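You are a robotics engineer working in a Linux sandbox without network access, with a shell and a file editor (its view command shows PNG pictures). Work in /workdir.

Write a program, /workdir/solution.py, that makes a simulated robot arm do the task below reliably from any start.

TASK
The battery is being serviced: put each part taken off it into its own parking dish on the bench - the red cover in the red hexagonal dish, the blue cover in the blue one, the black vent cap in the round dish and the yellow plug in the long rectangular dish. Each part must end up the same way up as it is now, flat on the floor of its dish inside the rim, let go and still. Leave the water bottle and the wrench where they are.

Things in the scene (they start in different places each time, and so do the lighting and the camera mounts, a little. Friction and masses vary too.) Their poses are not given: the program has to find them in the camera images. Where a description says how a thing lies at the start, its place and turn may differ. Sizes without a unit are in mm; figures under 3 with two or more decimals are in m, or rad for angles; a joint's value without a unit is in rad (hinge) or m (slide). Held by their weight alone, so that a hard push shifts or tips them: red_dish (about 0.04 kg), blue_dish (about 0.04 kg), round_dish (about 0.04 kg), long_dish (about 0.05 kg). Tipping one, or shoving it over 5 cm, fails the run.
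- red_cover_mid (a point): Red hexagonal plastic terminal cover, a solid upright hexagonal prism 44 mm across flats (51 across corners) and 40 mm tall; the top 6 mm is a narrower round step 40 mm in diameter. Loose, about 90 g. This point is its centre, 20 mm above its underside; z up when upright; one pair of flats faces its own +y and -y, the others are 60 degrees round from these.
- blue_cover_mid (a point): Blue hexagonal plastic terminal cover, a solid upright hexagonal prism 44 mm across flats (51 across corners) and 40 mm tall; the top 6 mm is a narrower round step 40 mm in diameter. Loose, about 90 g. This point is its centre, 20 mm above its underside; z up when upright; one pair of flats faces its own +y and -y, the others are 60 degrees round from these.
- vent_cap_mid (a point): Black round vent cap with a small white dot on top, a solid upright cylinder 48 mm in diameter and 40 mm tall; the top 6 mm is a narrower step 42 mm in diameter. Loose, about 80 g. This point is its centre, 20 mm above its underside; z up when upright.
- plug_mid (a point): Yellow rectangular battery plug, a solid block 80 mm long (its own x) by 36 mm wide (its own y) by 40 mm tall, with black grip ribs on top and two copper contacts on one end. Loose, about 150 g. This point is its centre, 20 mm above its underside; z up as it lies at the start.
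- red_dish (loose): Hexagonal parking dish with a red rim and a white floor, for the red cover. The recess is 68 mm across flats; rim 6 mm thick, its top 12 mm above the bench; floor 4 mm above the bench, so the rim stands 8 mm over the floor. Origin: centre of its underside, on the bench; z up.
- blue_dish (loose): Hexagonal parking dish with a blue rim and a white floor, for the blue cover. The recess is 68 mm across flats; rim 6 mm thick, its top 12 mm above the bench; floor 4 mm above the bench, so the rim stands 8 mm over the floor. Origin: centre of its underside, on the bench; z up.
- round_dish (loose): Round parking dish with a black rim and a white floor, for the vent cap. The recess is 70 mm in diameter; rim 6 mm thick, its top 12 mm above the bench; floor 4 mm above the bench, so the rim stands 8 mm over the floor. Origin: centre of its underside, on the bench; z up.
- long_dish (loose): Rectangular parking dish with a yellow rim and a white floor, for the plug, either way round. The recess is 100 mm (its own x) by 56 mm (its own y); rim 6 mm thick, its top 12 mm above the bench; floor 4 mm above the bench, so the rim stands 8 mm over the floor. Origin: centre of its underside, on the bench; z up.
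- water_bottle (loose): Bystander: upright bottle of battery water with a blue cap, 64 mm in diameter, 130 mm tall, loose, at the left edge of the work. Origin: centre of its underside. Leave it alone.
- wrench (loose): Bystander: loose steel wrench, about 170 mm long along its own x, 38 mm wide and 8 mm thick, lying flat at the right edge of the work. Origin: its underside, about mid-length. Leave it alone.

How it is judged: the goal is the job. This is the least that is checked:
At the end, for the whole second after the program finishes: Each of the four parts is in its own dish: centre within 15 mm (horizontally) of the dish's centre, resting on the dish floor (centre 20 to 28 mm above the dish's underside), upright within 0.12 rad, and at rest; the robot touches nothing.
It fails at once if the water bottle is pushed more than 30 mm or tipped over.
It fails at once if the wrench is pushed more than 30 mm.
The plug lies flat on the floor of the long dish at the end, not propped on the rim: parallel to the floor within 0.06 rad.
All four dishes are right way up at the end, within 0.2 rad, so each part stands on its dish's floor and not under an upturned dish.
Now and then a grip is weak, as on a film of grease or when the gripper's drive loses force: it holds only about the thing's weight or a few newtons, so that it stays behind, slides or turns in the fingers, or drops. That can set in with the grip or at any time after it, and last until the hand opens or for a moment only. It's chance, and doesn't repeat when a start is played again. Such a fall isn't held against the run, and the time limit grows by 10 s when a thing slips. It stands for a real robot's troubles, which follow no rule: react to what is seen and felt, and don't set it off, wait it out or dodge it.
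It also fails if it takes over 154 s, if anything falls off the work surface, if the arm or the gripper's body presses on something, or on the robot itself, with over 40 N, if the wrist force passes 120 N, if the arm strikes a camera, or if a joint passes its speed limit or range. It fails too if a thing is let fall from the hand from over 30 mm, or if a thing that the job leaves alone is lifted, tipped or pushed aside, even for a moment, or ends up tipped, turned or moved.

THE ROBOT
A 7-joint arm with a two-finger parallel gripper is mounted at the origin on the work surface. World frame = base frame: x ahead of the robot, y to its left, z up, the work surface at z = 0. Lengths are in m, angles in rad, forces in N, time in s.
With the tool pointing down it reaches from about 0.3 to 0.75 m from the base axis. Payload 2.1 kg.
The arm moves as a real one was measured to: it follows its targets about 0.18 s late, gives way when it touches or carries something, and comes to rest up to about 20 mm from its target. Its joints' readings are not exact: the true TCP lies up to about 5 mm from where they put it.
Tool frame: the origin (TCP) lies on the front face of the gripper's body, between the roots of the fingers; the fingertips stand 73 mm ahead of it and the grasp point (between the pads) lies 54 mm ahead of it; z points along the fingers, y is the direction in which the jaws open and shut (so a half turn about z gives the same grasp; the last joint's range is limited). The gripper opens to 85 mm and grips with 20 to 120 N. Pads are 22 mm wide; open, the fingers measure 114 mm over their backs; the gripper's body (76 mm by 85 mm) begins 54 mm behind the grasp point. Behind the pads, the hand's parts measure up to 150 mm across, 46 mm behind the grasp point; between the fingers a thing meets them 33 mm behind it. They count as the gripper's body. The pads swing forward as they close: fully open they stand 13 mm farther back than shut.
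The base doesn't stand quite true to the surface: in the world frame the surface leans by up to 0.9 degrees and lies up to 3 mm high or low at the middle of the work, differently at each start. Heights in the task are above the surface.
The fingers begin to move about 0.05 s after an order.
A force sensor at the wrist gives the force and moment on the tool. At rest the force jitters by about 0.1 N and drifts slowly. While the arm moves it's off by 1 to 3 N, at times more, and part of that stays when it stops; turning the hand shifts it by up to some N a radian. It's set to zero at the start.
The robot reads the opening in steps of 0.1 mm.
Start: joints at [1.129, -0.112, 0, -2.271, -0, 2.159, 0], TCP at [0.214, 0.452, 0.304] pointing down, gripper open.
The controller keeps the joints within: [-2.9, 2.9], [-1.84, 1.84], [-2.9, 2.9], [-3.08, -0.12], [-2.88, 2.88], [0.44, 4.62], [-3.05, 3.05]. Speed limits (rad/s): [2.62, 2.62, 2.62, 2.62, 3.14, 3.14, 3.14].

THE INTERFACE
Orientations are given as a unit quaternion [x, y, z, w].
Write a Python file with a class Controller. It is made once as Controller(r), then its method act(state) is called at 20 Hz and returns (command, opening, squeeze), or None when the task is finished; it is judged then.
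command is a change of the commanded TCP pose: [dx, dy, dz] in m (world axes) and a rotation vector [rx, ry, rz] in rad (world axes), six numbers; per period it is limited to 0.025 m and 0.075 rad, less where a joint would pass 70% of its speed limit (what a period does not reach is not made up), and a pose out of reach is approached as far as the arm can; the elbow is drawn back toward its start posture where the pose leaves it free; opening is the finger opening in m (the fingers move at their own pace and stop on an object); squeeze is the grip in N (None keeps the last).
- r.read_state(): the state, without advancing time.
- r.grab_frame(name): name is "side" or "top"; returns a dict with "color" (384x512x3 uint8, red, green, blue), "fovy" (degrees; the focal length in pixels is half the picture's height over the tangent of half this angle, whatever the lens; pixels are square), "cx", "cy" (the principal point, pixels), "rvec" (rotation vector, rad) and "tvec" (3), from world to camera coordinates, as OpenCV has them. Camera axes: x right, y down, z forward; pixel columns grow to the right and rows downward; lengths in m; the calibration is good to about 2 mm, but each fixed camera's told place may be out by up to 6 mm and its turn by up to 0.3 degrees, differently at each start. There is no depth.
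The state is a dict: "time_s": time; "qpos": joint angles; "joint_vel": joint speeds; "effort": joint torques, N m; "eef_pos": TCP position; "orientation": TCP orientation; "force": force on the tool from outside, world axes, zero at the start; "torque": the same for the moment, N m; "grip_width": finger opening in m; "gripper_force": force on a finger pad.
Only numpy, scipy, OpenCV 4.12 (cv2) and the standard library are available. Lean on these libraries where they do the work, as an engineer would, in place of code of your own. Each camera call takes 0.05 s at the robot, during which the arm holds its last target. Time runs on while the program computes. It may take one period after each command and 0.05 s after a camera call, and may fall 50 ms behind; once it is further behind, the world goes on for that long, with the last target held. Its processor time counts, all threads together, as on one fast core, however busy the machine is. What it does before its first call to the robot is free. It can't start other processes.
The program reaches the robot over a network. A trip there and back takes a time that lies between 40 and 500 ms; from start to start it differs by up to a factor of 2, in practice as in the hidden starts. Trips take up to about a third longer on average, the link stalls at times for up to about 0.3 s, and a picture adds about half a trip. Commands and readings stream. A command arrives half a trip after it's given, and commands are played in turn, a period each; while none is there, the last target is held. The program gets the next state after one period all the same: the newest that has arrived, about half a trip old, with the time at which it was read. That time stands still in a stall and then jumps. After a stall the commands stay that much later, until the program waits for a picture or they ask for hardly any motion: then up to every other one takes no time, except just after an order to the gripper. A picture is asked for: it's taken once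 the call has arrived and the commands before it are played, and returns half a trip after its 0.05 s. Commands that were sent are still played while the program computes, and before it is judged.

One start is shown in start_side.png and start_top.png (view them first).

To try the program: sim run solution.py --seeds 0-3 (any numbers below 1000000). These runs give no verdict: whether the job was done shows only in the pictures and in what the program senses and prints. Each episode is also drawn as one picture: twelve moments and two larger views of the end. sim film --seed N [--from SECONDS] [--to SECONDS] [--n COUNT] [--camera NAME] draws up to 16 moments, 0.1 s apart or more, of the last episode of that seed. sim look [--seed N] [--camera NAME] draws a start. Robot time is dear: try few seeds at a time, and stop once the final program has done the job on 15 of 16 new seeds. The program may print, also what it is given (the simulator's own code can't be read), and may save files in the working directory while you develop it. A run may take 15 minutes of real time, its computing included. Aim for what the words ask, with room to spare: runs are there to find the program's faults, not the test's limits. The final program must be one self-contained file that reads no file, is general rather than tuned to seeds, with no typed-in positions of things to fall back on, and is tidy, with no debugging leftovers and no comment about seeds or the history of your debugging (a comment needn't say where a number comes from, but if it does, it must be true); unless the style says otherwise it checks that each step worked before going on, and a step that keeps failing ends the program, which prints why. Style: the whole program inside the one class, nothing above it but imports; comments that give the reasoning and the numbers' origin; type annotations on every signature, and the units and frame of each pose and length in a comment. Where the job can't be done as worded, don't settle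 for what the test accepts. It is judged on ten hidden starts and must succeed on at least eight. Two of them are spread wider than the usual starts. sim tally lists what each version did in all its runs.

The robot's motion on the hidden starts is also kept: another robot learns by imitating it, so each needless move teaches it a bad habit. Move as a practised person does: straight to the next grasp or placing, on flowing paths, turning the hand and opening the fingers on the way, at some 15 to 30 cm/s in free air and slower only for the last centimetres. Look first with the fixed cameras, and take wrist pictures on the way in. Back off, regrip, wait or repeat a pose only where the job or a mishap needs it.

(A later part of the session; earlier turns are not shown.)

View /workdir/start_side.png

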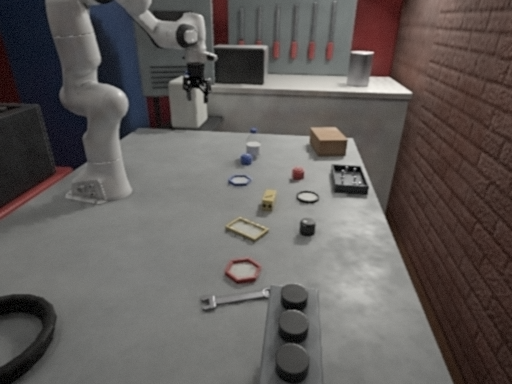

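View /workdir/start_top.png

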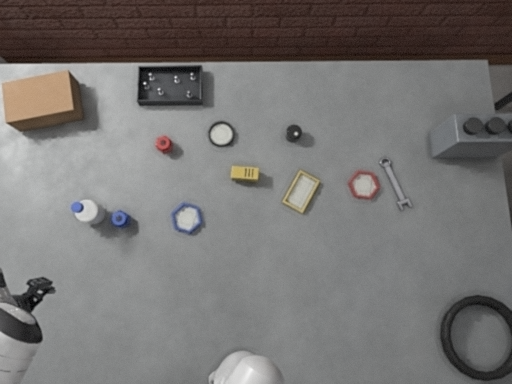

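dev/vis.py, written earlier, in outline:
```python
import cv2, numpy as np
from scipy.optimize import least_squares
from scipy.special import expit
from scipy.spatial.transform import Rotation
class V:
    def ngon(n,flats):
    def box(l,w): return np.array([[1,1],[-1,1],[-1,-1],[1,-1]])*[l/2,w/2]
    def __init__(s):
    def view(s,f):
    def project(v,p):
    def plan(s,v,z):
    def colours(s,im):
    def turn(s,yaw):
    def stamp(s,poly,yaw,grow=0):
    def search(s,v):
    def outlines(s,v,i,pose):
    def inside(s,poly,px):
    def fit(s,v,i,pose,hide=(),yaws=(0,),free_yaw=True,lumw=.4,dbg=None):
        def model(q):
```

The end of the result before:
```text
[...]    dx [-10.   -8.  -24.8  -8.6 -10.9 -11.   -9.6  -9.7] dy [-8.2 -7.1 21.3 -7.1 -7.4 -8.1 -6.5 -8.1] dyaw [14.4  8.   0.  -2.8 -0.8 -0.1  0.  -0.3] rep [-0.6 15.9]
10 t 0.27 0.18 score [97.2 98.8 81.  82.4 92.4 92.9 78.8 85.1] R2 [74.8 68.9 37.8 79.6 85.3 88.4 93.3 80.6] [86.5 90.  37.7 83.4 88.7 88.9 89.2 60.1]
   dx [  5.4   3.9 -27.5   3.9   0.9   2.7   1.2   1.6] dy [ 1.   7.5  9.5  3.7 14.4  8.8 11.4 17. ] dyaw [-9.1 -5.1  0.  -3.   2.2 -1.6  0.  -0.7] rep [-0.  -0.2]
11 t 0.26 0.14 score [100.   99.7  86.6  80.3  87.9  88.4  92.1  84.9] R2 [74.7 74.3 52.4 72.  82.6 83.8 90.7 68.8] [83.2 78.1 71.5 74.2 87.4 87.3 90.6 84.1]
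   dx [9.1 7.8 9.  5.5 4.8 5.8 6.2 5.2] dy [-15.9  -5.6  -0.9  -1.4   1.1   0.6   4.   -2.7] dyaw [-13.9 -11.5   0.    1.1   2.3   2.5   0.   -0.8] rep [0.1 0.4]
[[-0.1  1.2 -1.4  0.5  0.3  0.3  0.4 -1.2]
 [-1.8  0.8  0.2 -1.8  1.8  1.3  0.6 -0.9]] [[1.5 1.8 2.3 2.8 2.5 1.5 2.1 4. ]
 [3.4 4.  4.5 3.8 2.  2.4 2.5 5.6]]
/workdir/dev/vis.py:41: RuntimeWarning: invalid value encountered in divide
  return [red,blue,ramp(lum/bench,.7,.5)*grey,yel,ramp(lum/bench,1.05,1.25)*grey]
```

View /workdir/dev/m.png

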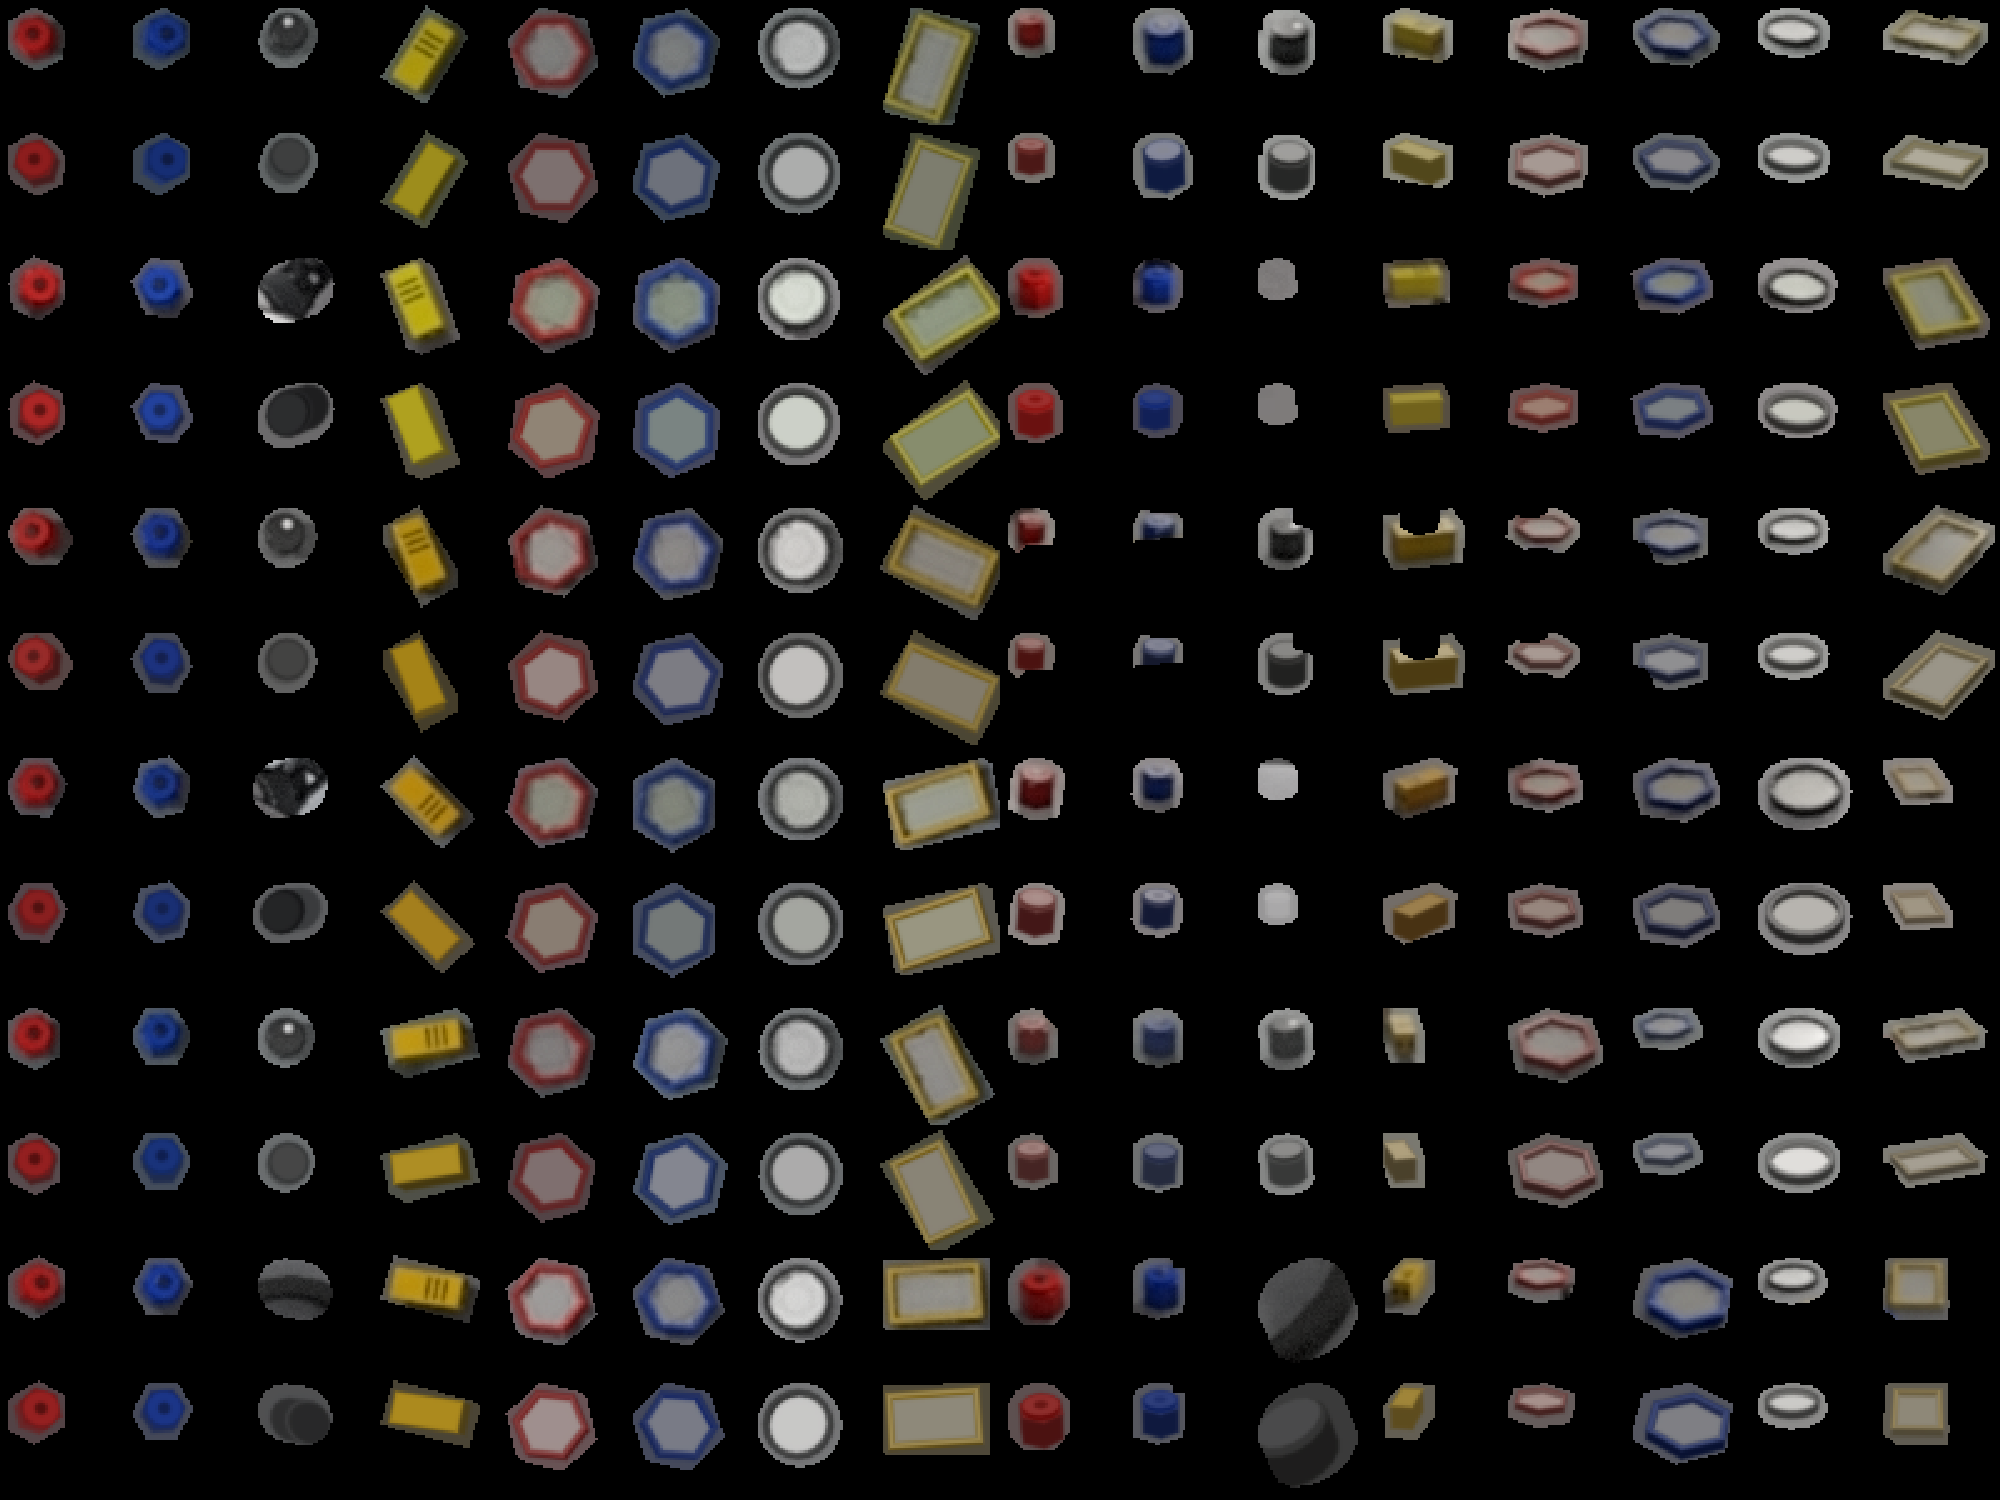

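```bash
cd /workdir/dev; cat > vis2.py <<'E'
import cv2, numpy as np
from scipy.optimize import least_squares
from vis import V as V0
class V(V0):
    sl,sc,amt,su=.6,1.3,.5,1.3
    lw=.5; H=3; dot=.016
    def __init__(s):
        super().__init__()
        s.shapes[0][2]=(s.ngon(12,s.dot),.04,.04)
    def colours(s,im):
        im=im/np.median(im.reshape(-1,3)[::7],axis=0).astype(np.float32)
        lum=im.mean(2)
        bench=cv2.medianBlur(np.clip(lum*100,1,255).astype(np.uint8),61)/np.float32(100)
        r,g,b=np.moveaxis(im/(lum[...,None]+.1),2,0)
        ramp=lambda x,a,c:np.clip((x-a)/(c-a),0,1).astype(np.float32)
        red=ramp(r-g-np.abs(g-b),.08,.25); blue=ramp(b-np.maximum(r,g),.08,.25); yel=ramp(np.minimum(r,g)-b-.5*np.abs(r-g),.06,.2)
        grey=1-np.maximum.reduce([red,blue,yel])
        return [red,blue,ramp(lum/bench,.75,.55)*grey,yel,ramp(lum/bench,.9,1.2)*grey]
    def search(s,v):
        out=[]
        maps=[s.colours(s.plan(v,z)) for z in (.03,.01)]
        X,Y=np.meshgrid(.15+.003*np.arange(230),-.66+.003*np.arange(440))
        rad=np.hypot(X,Y); reach=(X>.27)&(rad<.8)
        for i in range(8):
            m=maps[i//4]; best=(-9,)
            for yaw in (np.arange(0,s.sym[i],np.pi/12) if s.sym[i] else [0]):
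                o=s.shapes[i][0][0]
                full=s.stamp(o,yaw); ring=cv2.dilate(full,np.ones((7,7)))-cv2.dilate(full,np.ones((3,3)))
                if i<4:
                    body=s.stamp(o*.9,yaw); k=body/body.sum()-.7*ring/ring.sum()
                else:
                    inn=s.shapes[i][1][0]
                    fl=s.stamp(inn*.8,yaw); rim=s.stamp(o*.97,yaw)-s.stamp(inn*.97,yaw)
                    k=rim/rim.sum()-fl/fl.sum()-.7*ring/ring.sum()
                sc=cv2.filter2D(m[i%4],-1,k)
                if i==2: sc*=.5+.5*cv2.dilate(m[4],s.stamp(o*.6,0).astype(np.uint8))
                _,top,_,at=cv2.minMaxLoc(sc,reach.astype(np.uint8))
                if top>best[0]:
                    r2=reach&(np.hypot(X-X[at[::-1]],Y-Y[at[::-1]])>.05)
                    best=(top,X[at[::-1]],Y[at[::-1]],yaw,sc[r2].max())
            out.append(best)
        return out
    def fit(s,v,i,pose,hide=(),yaws=(0,),free_yaw=True,dbg=None):
        pose=np.array(pose,float)
        hull=s.hull(v,i,pose)
        lo=np.maximum(hull.min(0)-5,0).astype(int); hi=np.minimum(hull.max(0)+7,v['img'].shape[1::-1]).astype(int)
        w,h=hi-lo
        px=np.mgrid[lo[1]:hi[1],lo[0]:hi[0]][::-1].reshape(2,-1).T.astype(float)
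        keep=s.inside(hull,px)>-3
        n0=keep.sum()
        for o in hide: keep&=s.inside(o,px)<-1
        ycc=cv2.cvtColor(v['img'][lo[1]:hi[1],lo[0]:hi[0]],cv2.COLOR_RGB2YCrCb).reshape(-1,3)[keep].astype(float)
        ang=np.arctan2(*(px-hull.mean(0)).T)
        waves=np.array([f(k*ang) for k in range(1,s.H+1) for f in (np.cos,np.sin)]).reshape(-1,len(px))
        wt=np.array([s.lw,1,1])
        def blur(B,sig): return cv2.GaussianBlur(B,(0,0),sig,borderType=cv2.BORDER_REPLICATE)
        def model(q):
            p=pose+[q[0]*1e-3,q[1]*1e-3,0,q[2]*.04 if len(q)>2 else 0]
            d=[s.inside(o,px) for o in s.outlines(v,i,p)]
            if i>=4: d[-1]=np.minimum(d[-1],d[-2])
            cov=np.clip(np.array(d)+.5,0,1)
            B=np.ones((len(d)+1,len(px)))
            for k,c in enumerate(cov):
                B[:k+1]*=1-c; B[k+1]=c
            n=len(B)
            B=np.vstack([B,B[1]*waves[:2],B[0]*waves])
            B=np.ascontiguousarray(B.T.reshape(h,w,-1),np.float32)
            L=blur(B,s.sl); L=L+s.amt*(L-blur(L,s.su)); C=blur(np.ascontiguousarray(B[...,:n+2]),s.sc)
            out=[]
            for M,dat in ((L,ycc[:,:1]),(C,ycc[:,1:])):
                M=M.reshape(h*w,-1)[keep].astype(float); m=M.shape[1]
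                D=np.vstack([np.diff(np.eye(m)[1:n],axis=0),np.eye(m)[n:]])
                out.append(M@np.linalg.solve(M.T@M+s.reg*D.T@D+1e-6*np.eye(m),M.T@dat))
            return np.hstack(out)
        res=lambda q:((model(q)-ycc)*wt).ravel()
        nq=3 if s.sym[i] and free_yaw else 2
        best=None
        for y in yaws:
            r=least_squares(lambda q:res(q-100),100+np.array([0,0,y/.04])[:nq],loss='soft_l1',f_scale=4,ftol=1e-3,xtol=1e-4,max_nfev=12,x_scale=.02,diff_step=2e-3)
            if best is None or r.cost<best.cost: best=r
        q=best.x-100
        if dbg is not None:
            a=np.zeros((2,50,50,3),np.float32)+np.float32([0,.5,.5]); k=(px[keep]-lo).astype(int); ok=(k<50).all(1)
            a[0,k[ok,1],k[ok,0]]=ycc[ok]; a[1,k[ok,1],k[ok,0]]=model(q)[ok]
            dbg.append(cv2.cvtColor(np.vstack(a),cv2.COLOR_YCrCb2RGB))
        s.last=(best.fun.reshape(-1,3)**2).mean(0)**.5/wt; s.cost=best.cost/len(ycc)
        return pose+[q[0]*1e-3,q[1]*1e-3,0,q[2]*.04 if nq>2 else 0],1-(best.fun**2).sum()/(((ycc-ycc.mean(0))*wt)**2).sum(),keep.sum()/n0
    reg=.1
def run(s,verbose=True,seeds=range(12)):
    import pickle,time
    rows=[]; allres=[]; yw=[]; cs=[]
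    for sd in seeds:
        fr,_=pickle.load(open(f's{sd}.pkl','rb'))
        top,side,top2=[s.view(f) for f in fr]
        t=time.process_time(); c=s.search(top); t1=time.process_time()
        P=[np.array([x[1],x[2],0,x[3]]) for x in c]; dbg=[]
        F=[]
        for i in range(8):
            F.append(s.fit(top,i,P[i],[s.hull(top,j,P[j]) for j in range(8) if j!=i],yaws=(-.35,0,.35) if i<2 else (0,),dbg=dbg)); cs.append(np.r_[s.last,s.cost])
        t2=time.process_time()
        P=np.array([f[0] for f in F])
        F2=[s.fit(top2,i,P[i],[s.hull(top,j,P[j]) for j in range(8) if j!=i],yaws=(-.35,0,.35)) for i in range(2)]
        S=P
        for it in range(2):
            G=[s.fit(side,i,S[i],[s.hull(side,j,S[j]) for j in range(8) if j!=i],free_yaw=it>0,dbg=dbg if it else None) for i in range(8)]
            d=np.array([g[0] for g in G])-P
            S=P+np.r_[np.median(d[:,:2],0),0,0]
        rep=(np.degrees(np.array([f[0][3] for f in F2])-P[:2,3])+30)%60-30
        if verbose:
            print(sd,'t',round(t1-t,2),round(t2-t1,2),'score',np.array([x[0] for x in c])*100,np.array([x[4] for x in c])*100,'R2',np.array([f[1] for f in F])*100,np.array([f[1] for f in G])*100)
            print('   dx',d[:,0]*1e3,'dy',d[:,1]*1e3,'dyaw',np.degrees(d[:,3]),'rep',rep)
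        A=np.c_[np.ones(8),P[:,:2]]; allres.append(d[:,:2]-A@np.linalg.lstsq(A,d[:,:2],rcond=None)[0]); yw.append(np.r_[(np.degrees(d[:,3])+30)%60-30,rep])
        rows.append(np.hstack(dbg))
    print('mean',np.mean(allres,0).T.ravel()*1e3,'std',np.std(allres,0).T.ravel()*1e3,'yaw',np.mean(np.abs(yw),0),'res',np.mean(cs,0).round(2).tolist())
    if verbose: cv2.imwrite('m.png',cv2.resize(np.clip(np.vstack(rows[:6]),0,255).astype(np.uint8)[...,::-1],None,fx=2.5,fy=2.5,interpolation=cv2.INTER_NEAREST))
np.set_printoptions(precision=1,suppress=True,linewidth=250)
cv2.setNumThreads(1)
if __name__=='__main__': run(V())
E
OMP_NUM_THREADS=1 python3 vis2.py
```

View /workdir/dev/m.png

```text
0 t 0.2 0.28 score [91.3 95.8 83.2 88.6 90.7 86.4 88.5 67.4] [36.  66.3 33.3 42.7 14.7 14.4 13.9 22.2] R2 [92.8 92.2 55.4 89.7 87.3 89.  92.8 84. ] [93.8 94.8 90.6 93.9 90.1 93.1 95.  87.8]
   dx [-4.1 -1.  -2.7 -3.1 -3.  -3.7 -3.9 -1.7] dy [ 2.3 -0.9  1.  -0.7 -1.5 -3.  -0.9 -4. ] dyaw [-12.2  -6.    0.   -3.6   0.6  -1.5   0.   -0.6] rep [0.  0.8]
1 t 0.21 0.26 score [93.  97.5 75.8 82.6 89.7 76.  83.2 80.1] [32.6 66.3 38.2 56.9 15.6 15.1 18.9 23.7] R2 [93.1 94.3 53.3 89.7 87.2 88.4 93.2 81.1] [92.4 91.5 86.7 87.9 94.1 93.7 95.3 86.4]
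   dx [4.5 4.3 7.6 5.1 4.5 4.7 6.  4.9] dy [-13.1 -12.2 -27.8 -12.6 -11.7 -10.4 -17.9 -15.4] dyaw [-7.2  9.4  0.  -2.9 -0.6  2.6  0.  -0.4] rep [0.3 0.2]
2 t 0.22 0.23 score [86.7 97.4 79.9 80.3 87.1 83.2 81.5 65. ] [40.6 65.8 35.5 32.3 15.9 13.4 20.9 16.2] R2 [93.4 89.6 41.  89.6 88.4 89.4 93.6 86.3] [93.5 95.4 91.  95.5 93.7 93.3 94.2 88.2]
   dx [1.3 2.9 3.5 2.7 1.6 3.2 2.9 4.5] dy [11.5  5.4  2.8  0.2  4.9  0.7  2.6 -2.3] dyaw [19.6 20.8  0.   0.1 -0.7 -2.1  0.  -0. ] rep [-0.  -0.4]
3 t 0.21 0.31 score [91.9 99.4 66.4 98.5 93.8 53.9 88.5 60.7] [31.7 48.4 39.1 36.1 16.3 11.8 25.4 16.2] R2 [92.7 91.2 67.1 88.1 87.3 89.  91.4 85.5] [92.5 96.  89.7 95.1 90.5 92.5 92.1 92.3]
   dx [2.6 4.2 5.2 8.  5.7 5.7 4.5 6.4] dy [  0.    0.1  -4.9 -14.2  -8.3  -6.1  -2.1 -12.6] dyaw [ -3.4 -17.3   0.    6.1  -0.8  -1.7   0.   -0.7] rep [-0.4  0. ]
4 t 0.23 0.26 score [95.6 97.8 79.6 87.6 88.5 74.9 87.8 55.8] [38.7 58.7 42.1 30.  14.4 13.4 21.9 17.5] R2 [94.7 90.7 50.3 91.3 89.9 87.3 90.8 81.2] [96.  95.6 91.6 91.8 93.2 94.1 96.1 92.5]
   dx [ 1.5  2.   1.2  0.4  2.8 -0.5  2.9  1.6] dy [-1.1 -2.1  2.6 -4.3 -3.  -0.7 -2.6 -7.2] dyaw [-7.2 -7.   0.   0.3 -1.   0.1  0.   0.6] rep [-0.1 -0.3]
5 t 0.22 0.28 score [92.7 98.7 69.4 89.7 88.7 87.7 85.3 67.4] [35.7 62.1 37.  36.5 15.3 14.9 28.2 20.5] R2 [94.3 90.9 65.3 90.6 90.9 89.6 93.  86.8] [92.  93.4 88.5 88.9 94.4 94.4 94.2 92.8]
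   dx [ 0.2 -1.2 -1.8 -6.5 -4.6  2.4 -4.2 -0.4] dy [-4.9 -0.9 13.1 10.3 12.3 -4.7  7.   5. ] dyaw [16.3  7.6  0.   4.9  4.  -1.6  0.   3.8] rep [-0.2  0. ]
6 t 0.23 0.27 score [97.2 97.5 74.9 88.8 93.  67.6 91.5 65.6] [29.6 68.2 59.8 26.4 14.7 12.6 18.4 16.9] R2 [94.3 93.4 59.4 86.  92.  91.6 93.5 82.8] [92.4 93.  83.9 90.8 95.7 95.5 95.4 90.5]
   dx [ 0.4  1.1  2.7  1.6  1.1 -1.5  1.6  4.5] dy [10.2 12.1 17.2  7.5 11.7 13.1 12.9  7.4] dyaw [-11.3 -10.1   0.   -0.9  -1.2  -1.8   0.   -1.5] rep [ 0.  -0.3]
7 t 0.19 0.25 score [92.1 98.9 74.  89.5 92.3 88.1 88.7 81.9] [37.  65.  36.9 40.2 14.6 15.3 14.3 23.1] R2 [95.3 92.4 62.5 87.8 90.3 88.  92.8 87.8] [94.7 94.9 92.  94.4 93.  90.5 93.4 92.8]
   dx [-4.2 -3.4 -3.  -4.1 -4.3 -2.5 -3.6 -3.6] dy [ 6.9  4.8 20.3  6.3  2.3  0.3  2.4  6.4] dyaw [ 5.4  0.7  0.   2.   0.4 -0.1  0.  -1. ] rep [-0.9 -0.2]
8 t 0.23 0.24 score [91.3 98.4 78.9 93.4 92.5 58.7 82.3 75. ] [36.8 59.3 33.7 49.2 15.2 13.1 19.4 21.5] R2 [93.9 90.5 51.4 89.7 87.1 89.  92.6 85. ] [93.8 95.1 93.8 95.6 94.6 91.  95.3 92. ]
   dx [0.2 0.2 0.9 0.7 0.8 1.1 0.5 1.1] dy [-3.5 -3.6  0.4 -5.7 -9.7 -1.2 -5.8 -9.8] dyaw [10.  20.5  0.  -2.8 -1.5 -3.6  0.  -0.3] rep [ 0.2 -0.3]
9 t 0.2 0.28 score [98.3 99.9 75.  94.  92.2 69.8 88.5 55.1] [30.7 56.5 35.3 30.8 15.2 13.7 16.6 17.9] R2 [91.7 90.9 57.5 87.  88.9 88.7 93.4 83.9] [92.7 93.1 87.  91.6 94.5 95.5 95.7 89.9]
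   dx [-10.6  -9.4 -10.2  -7.7 -11.1 -11.1 -10.2  -9.4] dy [-5.4 -3.6 -2.6 -5.1 -8.7 -9.4 -6.4 -6.4] dyaw [ 2.8 -6.5  0.  -1.5 -2.7 -1.2  0.  -0.5] rep [0.2 0.5]
10 t 0.21 0.24 score [90.9 96.9 73.1 88.7 91.7 71.  76.5 79.2] [30.6 56.8 32.1 48.7 14.8 13.7 13.6 22.5] R2 [93.9 89.3 59.4 90.2 88.  90.4 93.1 88.2] [94.8 97.3 93.3 94.6 90.8 94.  93.4 88.7]
   dx [3.6 3.  1.9 3.4 1.  2.4 1.2 1.7] dy [ 5.2  6.6 17.8  6.8 12.5  8.2 11.  15.2] dyaw [-7.5 -7.6  0.  -1.9  0.4 -0.6  0.  -1.5] rep [ 0. -0.]
11 t 0.2 0.27 score [99.3 98.1 84.4 76.8 93.8 89.9 91.  69.6] [34.1 65.8 33.3 41.6 15.4 14.2 16.5 19.6] R2 [93.1 92.5 59.6 87.7 88.  86.8 92.4 79.9] [93.9 93.  87.2 94.7 95.6 93.6 95.  92.5]
   dx [5.9 6.1 8.1 6.9 5.1 5.9 6.6 5. ] dy [-1.9  1.   2.1  2.9  0.4 -0.2  3.2 -4.7] dyaw [-7.3 -6.2  0.  -0.2  0.3  1.2  0.  -0.6] rep [0.4 0. ]
mean [-0.3 -0.1  0.1 -0.  -0.4  0.1  0.2  0.5  0.5  1.7  1.6 -0.5 -0.7 -0.4 -0.6 -1.5] std [0.3 0.5 0.8 0.5 0.3 0.4 0.3 0.4 1.2 1.7 4.  1.8 1.1 1.  1.3 1.4] yaw [ 9.2 10.   0.   2.3  1.2  1.5  0.   1.   0.2  0.3] res [13.56, 0.76, 1.02, 11.76]
```

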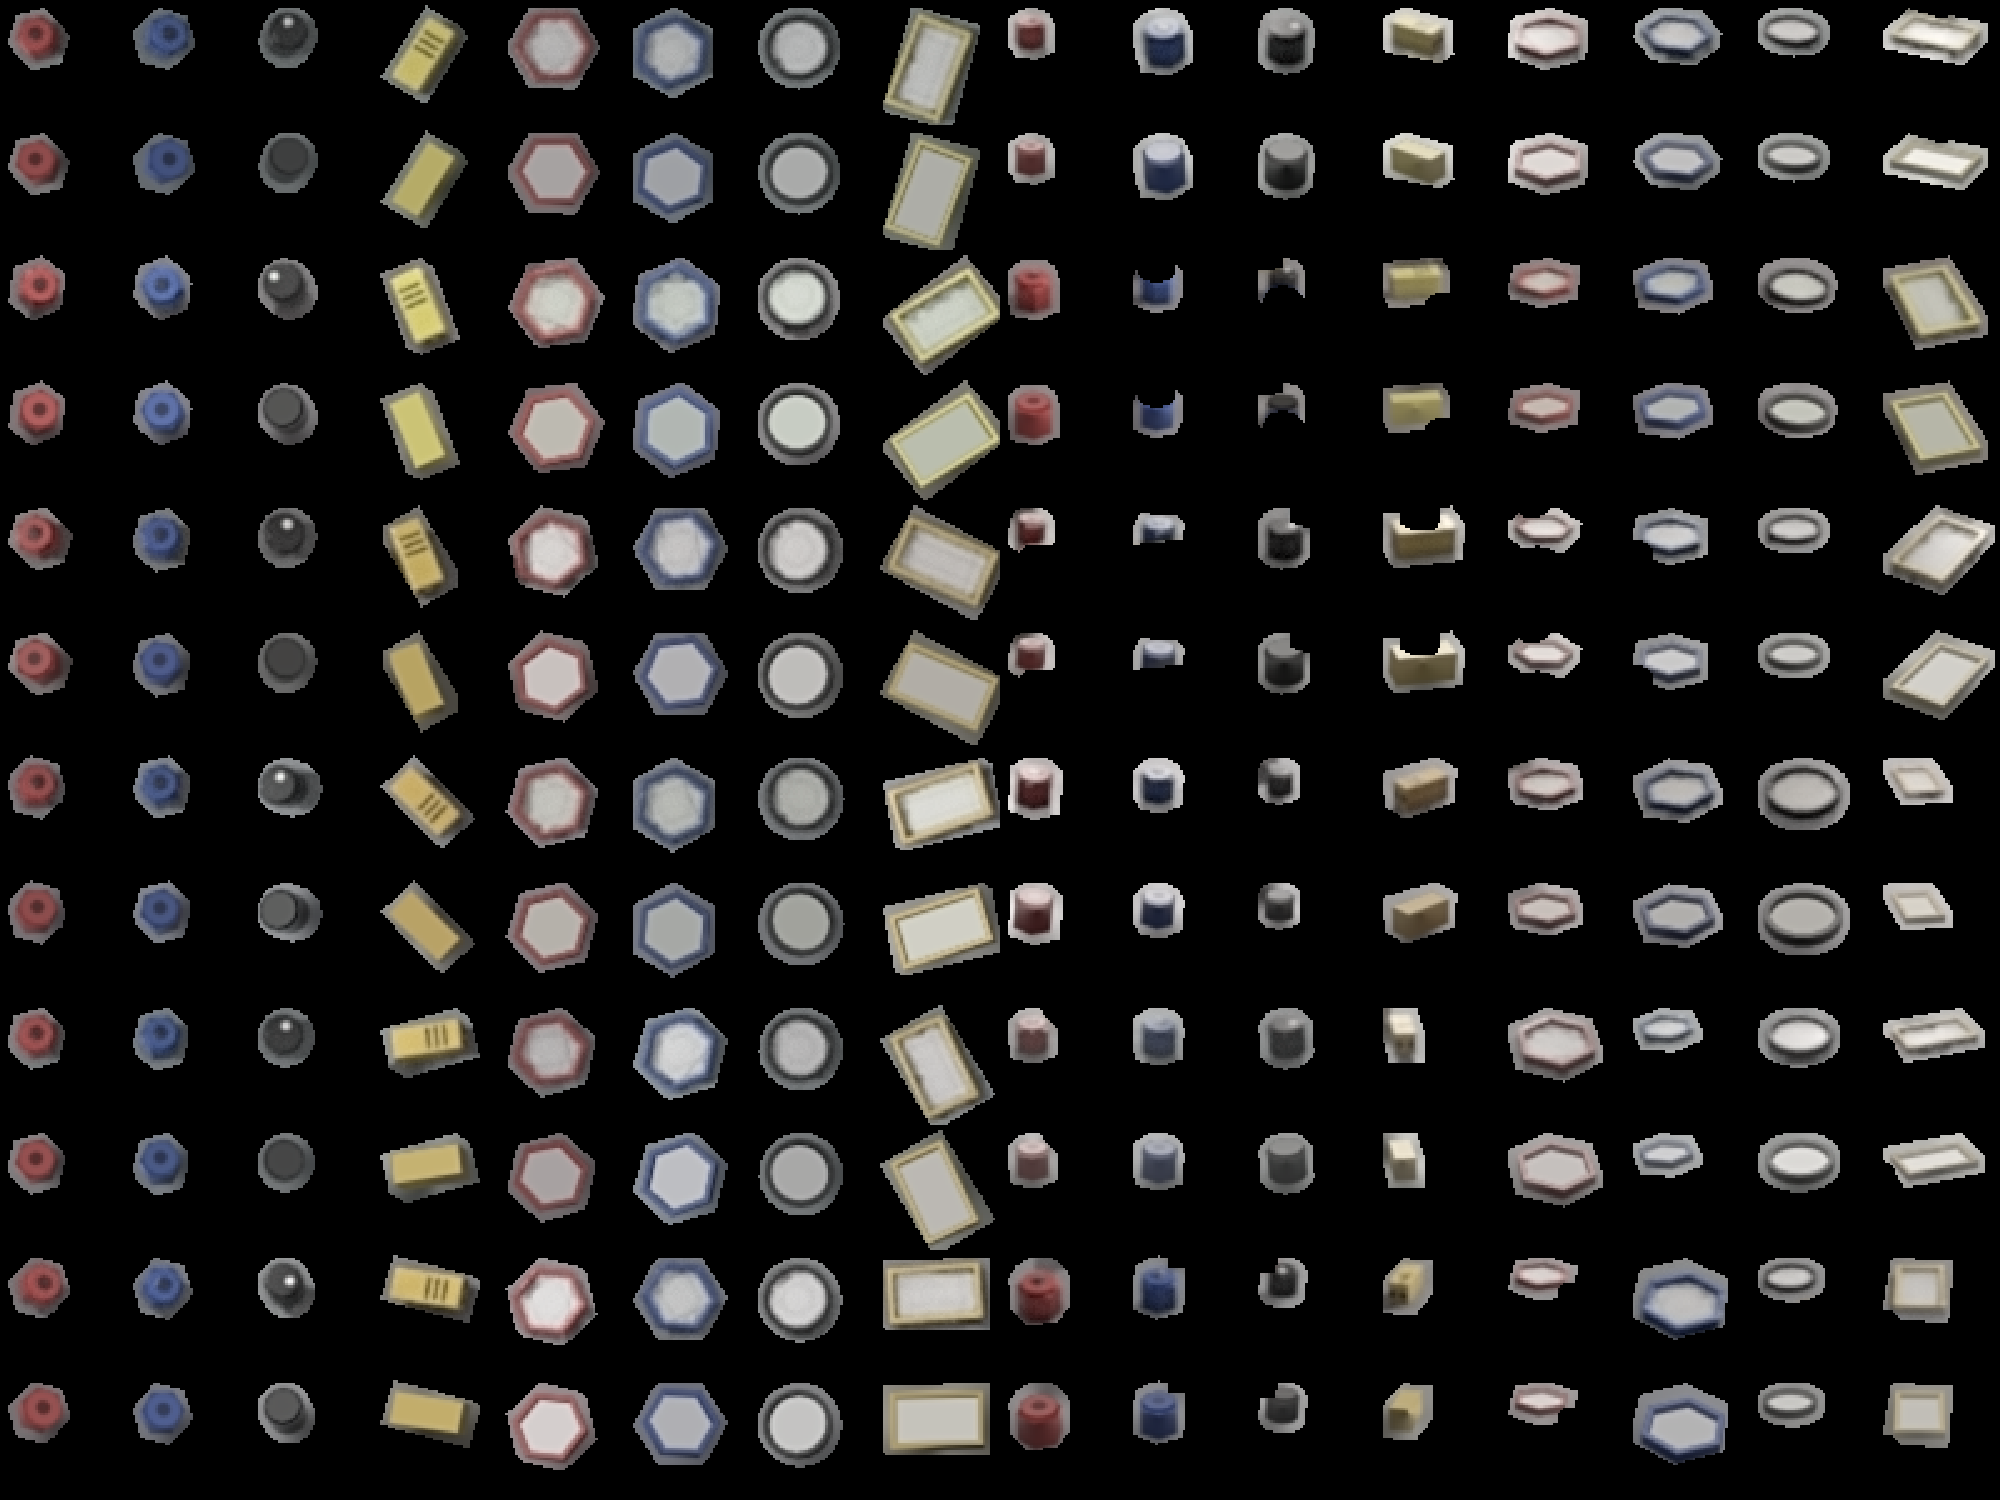

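```bash
cd /workdir/dev; cat > scan.py <<'E'
from vis2 import *
import sys,io,contextlib
from multiprocessing import Pool
def go(kw):
    s=V(); s.lw=.2
    for k,v in kw.items(): setattr(s,k,v)
    s.shapes[0][2]=(s.ngon(12,s.dot),.04,.04)
    b=io.StringIO()
    with contextlib.redirect_stdout(b): run(s,False)
    return str(kw)+'\n   '+b.getvalue()
if __name__=='__main__':
    for r in Pool(4).map(go,eval(sys.argv[1])): print(r,end='')
E
OMP_NUM_THREADS=1 python3 scan.py "[{},dict(sc=1.1),dict(sc=1.5),dict(sc=1.7),dict(sl=.45),dict(sl=.75),dict(amt=0),dict(amt=1.),dict(amt=1.5,sl=.75),dict(lw=.1),dict(lw=.05),dict(H=1),dict(H=5),dict(dot=.013),dict(dot=.02),dict(reg=.02)]"
```

```text
{}
   mean [-0.1 -0.1  0.1  0.2 -0.4 -0.   0.2  0.2  0.9  1.5  2.6 -0.8 -1.2 -0.5 -0.9 -1.5] std [0.3 0.4 0.6 0.5 0.2 0.4 0.3 0.3 1.3 1.4 1.5 1.2 0.9 1.  1.1 1.4] yaw [8.3 8.4 0.  3.1 1.2 1.4 0.  0.7 0.2 0.3] res [13.72, 0.72, 0.97, 3.68]
{'sc': 1.1}
   mean [-0.1 -0.1  0.1  0.2 -0.4 -0.   0.2  0.2  1.   1.4  2.6 -0.9 -1.2 -0.4 -0.9 -1.5] std [0.3 0.5 0.6 0.5 0.2 0.4 0.3 0.3 1.3 1.6 1.5 1.3 0.9 1.  1.1 1.4] yaw [8.1 8.5 0.  3.2 1.2 1.5 0.  0.7 0.4 0.2] res [13.74, 0.85, 1.13, 4.05]
{'sc': 1.5}
   mean [-0.1 -0.1  0.1  0.1 -0.4  0.1  0.2  0.2  0.9  1.4  2.6 -0.8 -1.2 -0.5 -0.9 -1.5] std [0.3 0.4 0.7 0.5 0.2 0.4 0.3 0.3 1.1 1.3 1.5 1.2 0.9 0.9 1.1 1.3] yaw [7.6 8.2 0.  3.  1.2 1.4 0.  0.7 0.3 0.2] res [13.7, 0.61, 0.83, 3.41]
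{'sc': 1.7}
   mean [-0.1 -0.1  0.   0.  -0.3  0.1  0.1  0.3  0.9  1.2  2.6 -0.8 -1.2 -0.5 -0.8 -1.5] std [0.3 0.4 0.7 0.5 0.2 0.3 0.3 0.3 1.1 1.4 1.5 1.2 0.9 1.  1.  1.2] yaw [7.5 8.1 0.  2.9 1.2 1.4 0.  0.7 0.1 0.2] res [13.68, 0.52, 0.72, 3.23]
{'sl': 0.45}
   mean [-0.2  0.  -0.1  0.1 -0.3  0.1  0.3  0.1  1.2  1.8  2.7 -0.7 -1.3 -0.8 -1.  -2. ] std [0.3 0.4 0.7 0.6 0.2 0.4 0.3 0.3 1.4 1.6 1.6 1.3 1.  1.  1.1 1.7] yaw [7.1 6.8 0.  3.1 0.9 1.3 0.  0.7 1.1 0.7] res [15.16, 0.72, 0.96, 4.21]
{'sl': 0.75}
   mean [-0.1 -0.1  0.1  0.2 -0.5 -0.1  0.1  0.2  0.8  1.1  2.3 -0.8 -1.1 -0.3 -0.8 -1.1] std [0.4 0.4 0.6 0.5 0.2 0.4 0.3 0.3 1.2 1.5 1.5 1.3 0.9 0.9 1.1 1.3] yaw [9.3 9.  0.  3.3 1.4 1.6 0.  0.8 0.2 0.2] res [12.8, 0.72, 0.97, 3.38]
{'amt': 0}
   mean [-0.1 -0.1  0.   0.2 -0.4 -0.   0.2  0.2  0.8  1.   2.1 -0.9 -1.  -0.3 -0.7 -1.1] std [0.4 0.4 0.6 0.5 0.2 0.4 0.3 0.3 1.1 1.4 1.7 1.3 0.9 0.9 1.  1.2] yaw [8.5 8.7 0.  3.2 1.3 1.6 0.  0.7 0.5 0.2] res [12.71, 0.72, 0.98, 3.36]
{'amt': 1.0}
   mean [-0.1 -0.1  0.1  0.1 -0.4  0.   0.2  0.2  1.   1.8  2.8 -0.7 -1.4 -0.7 -1.  -1.8] std [0.3 0.4 0.7 0.5 0.2 0.4 0.3 0.3 1.4 1.5 1.5 1.3 1.  1.  1.1 1.5] yaw [7.6 7.7 0.  3.1 1.  1.4 0.  0.7 0.3 0.2] res [14.67, 0.72, 0.97, 4.03]
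{'amt': 1.5, 'sl': 0.75}
   mean [-0.1 -0.1  0.2  0.1 -0.4 -0.1  0.1  0.2  0.8  1.7  2.6 -0.7 -1.4 -0.6 -1.  -1.5] std [0.3 0.4 0.7 0.5 0.2 0.4 0.3 0.2 1.2 1.5 1.5 1.3 0.9 1.  1.1 1.4] yaw [8.3 8.5 0.  3.1 1.2 1.5 0.  0.7 0.7 0.1] res [14.25, 0.72, 0.97, 3.89]
{'lw': 0.1}
   mean [-0.  -0.1  0.1  0.2 -0.3 -0.   0.3 -0.1  1.8  1.8  2.4 -0.5 -1.5 -1.1 -1.2 -1.6] std [0.3 0.3 0.6 0.5 0.3 0.4 0.3 0.3 1.7 1.9 1.5 1.4 0.9 1.  1.5 1.8] yaw [7.8 7.6 0.  3.8 0.9 1.4 0.  0.7 0.4 0.4] res [13.96, 0.7, 0.95, 1.81]
{'lw': 0.05}
   mean [ 0.  -0.  -0.1  0.3 -0.2 -0.1  0.3 -0.3  2.7  1.7  1.7 -0.2 -1.7 -1.3 -1.6 -1.3] std [0.4 0.4 0.8 0.6 0.4 0.4 0.4 0.4 1.7 2.5 1.6 1.8 0.7 1.  1.6 2.2] yaw [10.9  6.2  0.   4.6  1.3  1.5  0.   0.9  0.1  0.2] res [14.16, 0.69, 0.94, 1.18]
{'H': 1}
   mean [-0.1  0.   0.   0.1 -0.5 -0.   0.2  0.2  0.5  0.3  2.  -0.3 -0.7 -0.2 -0.4 -1.1] std [0.3 0.4 0.7 0.5 0.3 0.4 0.4 0.3 1.1 0.9 1.3 1.3 1.  1.  1.  1.2] yaw [11.9 10.2  0.   3.5  1.4  1.6  0.   0.7  0.5  0.3] res [14.83, 0.72, 0.97, 4.17]
{'H': 5}
   mean [-0.1 -0.1  0.1  0.1 -0.4  0.   0.2  0.2  0.8  1.5  2.6 -0.7 -1.3 -0.5 -0.9 -1.5] std [0.3 0.4 0.6 0.5 0.2 0.4 0.3 0.3 1.3 1.5 1.4 1.3 0.9 1.  1.1 1.5] yaw [8.  8.1 0.  3.1 1.2 1.4 0.  0.7 0.4 0.4] res [13.55, 0.72, 0.97, 3.6]
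{'dot': 0.013}
   mean [-0.1 -0.1  0.1  0.2 -0.4  0.   0.2  0.2  0.8  1.5  2.6 -0.8 -1.2 -0.5 -0.9 -1.5] std [0.3 0.5 0.6 0.5 0.2 0.4 0.3 0.2 1.2 1.5 1.5 1.3 0.9 1.  1.1 1.4] yaw [8.2 8.2 0.  3.1 1.2 1.4 0.  0.7 0.1 0.1] res [13.84, 0.72, 0.97, 3.71]
{'dot': 0.02}
   mean [-0.1 -0.1  0.1  0.1 -0.4 -0.   0.2  0.2  1.   1.4  2.6 -0.8 -1.2 -0.5 -0.9 -1.5] std [0.3 0.4 0.6 0.5 0.2 0.4 0.3 0.3 1.3 1.4 1.6 1.2 0.9 1.  1.1 1.3] yaw [7.4 8.  0.  3.1 1.2 1.4 0.  0.7 1.1 0.3] res [13.74, 0.74, 0.99, 3.73]
{'reg': 0.02}
   mean [-0.1 -0.1  0.1  0.2 -0.4 -0.   0.2  0.2  0.9  1.6  2.6 -0.9 -1.2 -0.5 -0.9 -1.6] std [0.3 0.4 0.6 0.5 0.2 0.4 0.3 0.3 1.2 1.4 1.6 1.2 0.9 1.  1.1 1.5] yaw [8.7 8.4 0.  3.1 1.2 1.5 0.  0.7 0.2 0.2] res [13.72, 0.71, 0.96, 3.67]
```

```bash
cd /workdir/dev; OMP_NUM_THREADS=1 python3 scan.py "[dict(sc=c,sl=l,amt=0,H=h,lw=w) for c,l,h,w in [(2,.6,2,.2),(2.3,.6,2,.2),(2.6,.6,2,.2),(2,.8,2,.2),(2,.7,1,.2),(2,.7,2,.1),(2,.7,3,.1),(2,.7,1,.1)]]"
```

```text
{'sc': 2, 'sl': 0.6, 'amt': 0, 'H': 2, 'lw': 0.2}
   mean [ 0.  -0.  -0.  -0.1 -0.3  0.   0.1  0.4  0.5  0.9  0.9 -0.2 -0.6 -0.3 -0.1 -1.1] std [0.3 0.4 0.7 0.6 0.2 0.3 0.3 0.3 0.9 1.6 3.7 1.6 1.  1.  1.  0.8] yaw [11.3 10.7  0.   2.4  1.3  1.5  0.   0.7  0.6  0.1] res [12.93, 0.47, 0.65, 2.91]
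{'sc': 2.3, 'sl': 0.6, 'amt': 0, 'H': 2, 'lw': 0.2}
   mean [ 0.1  0.  -0.  -0.2 -0.3  0.   0.1  0.4  0.4  0.8  1.  -0.3 -0.5 -0.2 -0.1 -1.1] std [0.3 0.4 0.7 0.6 0.2 0.3 0.4 0.3 0.9 1.7 3.7 1.6 1.  0.9 1.  0.8] yaw [11.9  9.4  0.   2.1  1.3  1.6  0.   0.7  0.4  1.4] res [12.92, 0.52, 0.71, 3.01]
{'sc': 2.6, 'sl': 0.6, 'amt': 0, 'H': 2, 'lw': 0.2}
   mean [ 0.2  0.1 -0.  -0.4 -0.3 -0.   0.1  0.3  0.2  0.8  1.  -0.3 -0.5 -0.1 -0.1 -1. ] std [0.3 0.4 0.7 0.6 0.2 0.3 0.4 0.3 1.  1.7 3.6 1.6 1.1 0.9 1.  0.7] yaw [11.3 11.3  0.   2.   1.4  1.4  0.   0.6  0.4  1. ] res [12.93, 0.65, 0.86, 3.25]
{'sc': 2, 'sl': 0.8, 'amt': 0, 'H': 2, 'lw': 0.2}
   mean [ 0.   0.  -0.1 -0.1 -0.4 -0.   0.2  0.4  0.3 -0.2  1.5 -0.7 -0.4  0.  -0.2 -0.3] std [0.4 0.4 0.6 0.5 0.2 0.3 0.4 0.3 0.9 1.  1.3 1.  0.9 0.9 0.8 0.6] yaw [13.2 10.2  0.   2.7  1.4  1.4  0.   0.6  0.2  1.9] res [12.17, 0.47, 0.66, 2.7]
{'sc': 2, 'sl': 0.7, 'amt': 0, 'H': 1, 'lw': 0.2}
   mean [ 0.1  0.2 -0.1 -0.1 -0.4 -0.1  0.1  0.3 -0.2 -0.4  0.   0.1  0.1  0.2  0.3 -0.1] std [0.4 0.4 0.6 0.5 0.3 0.3 0.5 0.3 1.2 1.7 3.9 1.7 1.  0.9 1.  0.6] yaw [15.2 10.8  0.   3.1  1.4  1.6  0.   0.6  0.5  0.4] res [13.39, 0.47, 0.66, 3.14]
{'sc': 2, 'sl': 0.7, 'amt': 0, 'H': 2, 'lw': 0.1}
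   mean [ 0.1  0.  -0.2 -0.1 -0.2  0.   0.1  0.2  0.9  0.8  1.7 -0.6 -1.  -0.4 -0.6 -0.8] std [0.3 0.2 0.6 0.6 0.2 0.2 0.3 0.4 1.1 1.5 1.4 1.1 0.6 0.8 1.  1. ] yaw [11.6 10.4  0.   3.1  1.3  1.4  0.   0.6  0.3  0.2] res [12.7, 0.44, 0.62, 1.16]
{'sc': 2, 'sl': 0.7, 'amt': 0, 'H': 3, 'lw': 0.1}
   mean [ 0.1  0.  -0.1 -0.1 -0.2  0.   0.1  0.1  1.1  1.   1.7 -0.6 -1.1 -0.5 -0.7 -0.9] std [0.3 0.2 0.6 0.6 0.2 0.3 0.3 0.3 1.2 1.7 1.5 1.2 0.6 0.8 1.1 1.3] yaw [9.5 9.9 0.  3.1 1.3 1.3 0.  0.7 0.5 0.2] res [12.45, 0.44, 0.62, 1.13]
{'sc': 2, 'sl': 0.7, 'amt': 0, 'H': 1, 'lw': 0.1}
   mean [ 0.1  0.1 -0.1 -0.1 -0.2 -0.   0.1  0.1  0.5 -0.2  0.9 -0.2 -0.5 -0.2 -0.2 -0.2] std [0.3 0.3 0.7 0.6 0.2 0.3 0.4 0.3 0.8 1.3 1.4 1.1 0.8 0.7 1.1 0.6] yaw [13.3 11.4  0.   3.5  1.3  1.4  0.   0.5  0.4  0.2] res [13.62, 0.44, 0.62, 1.27]
```

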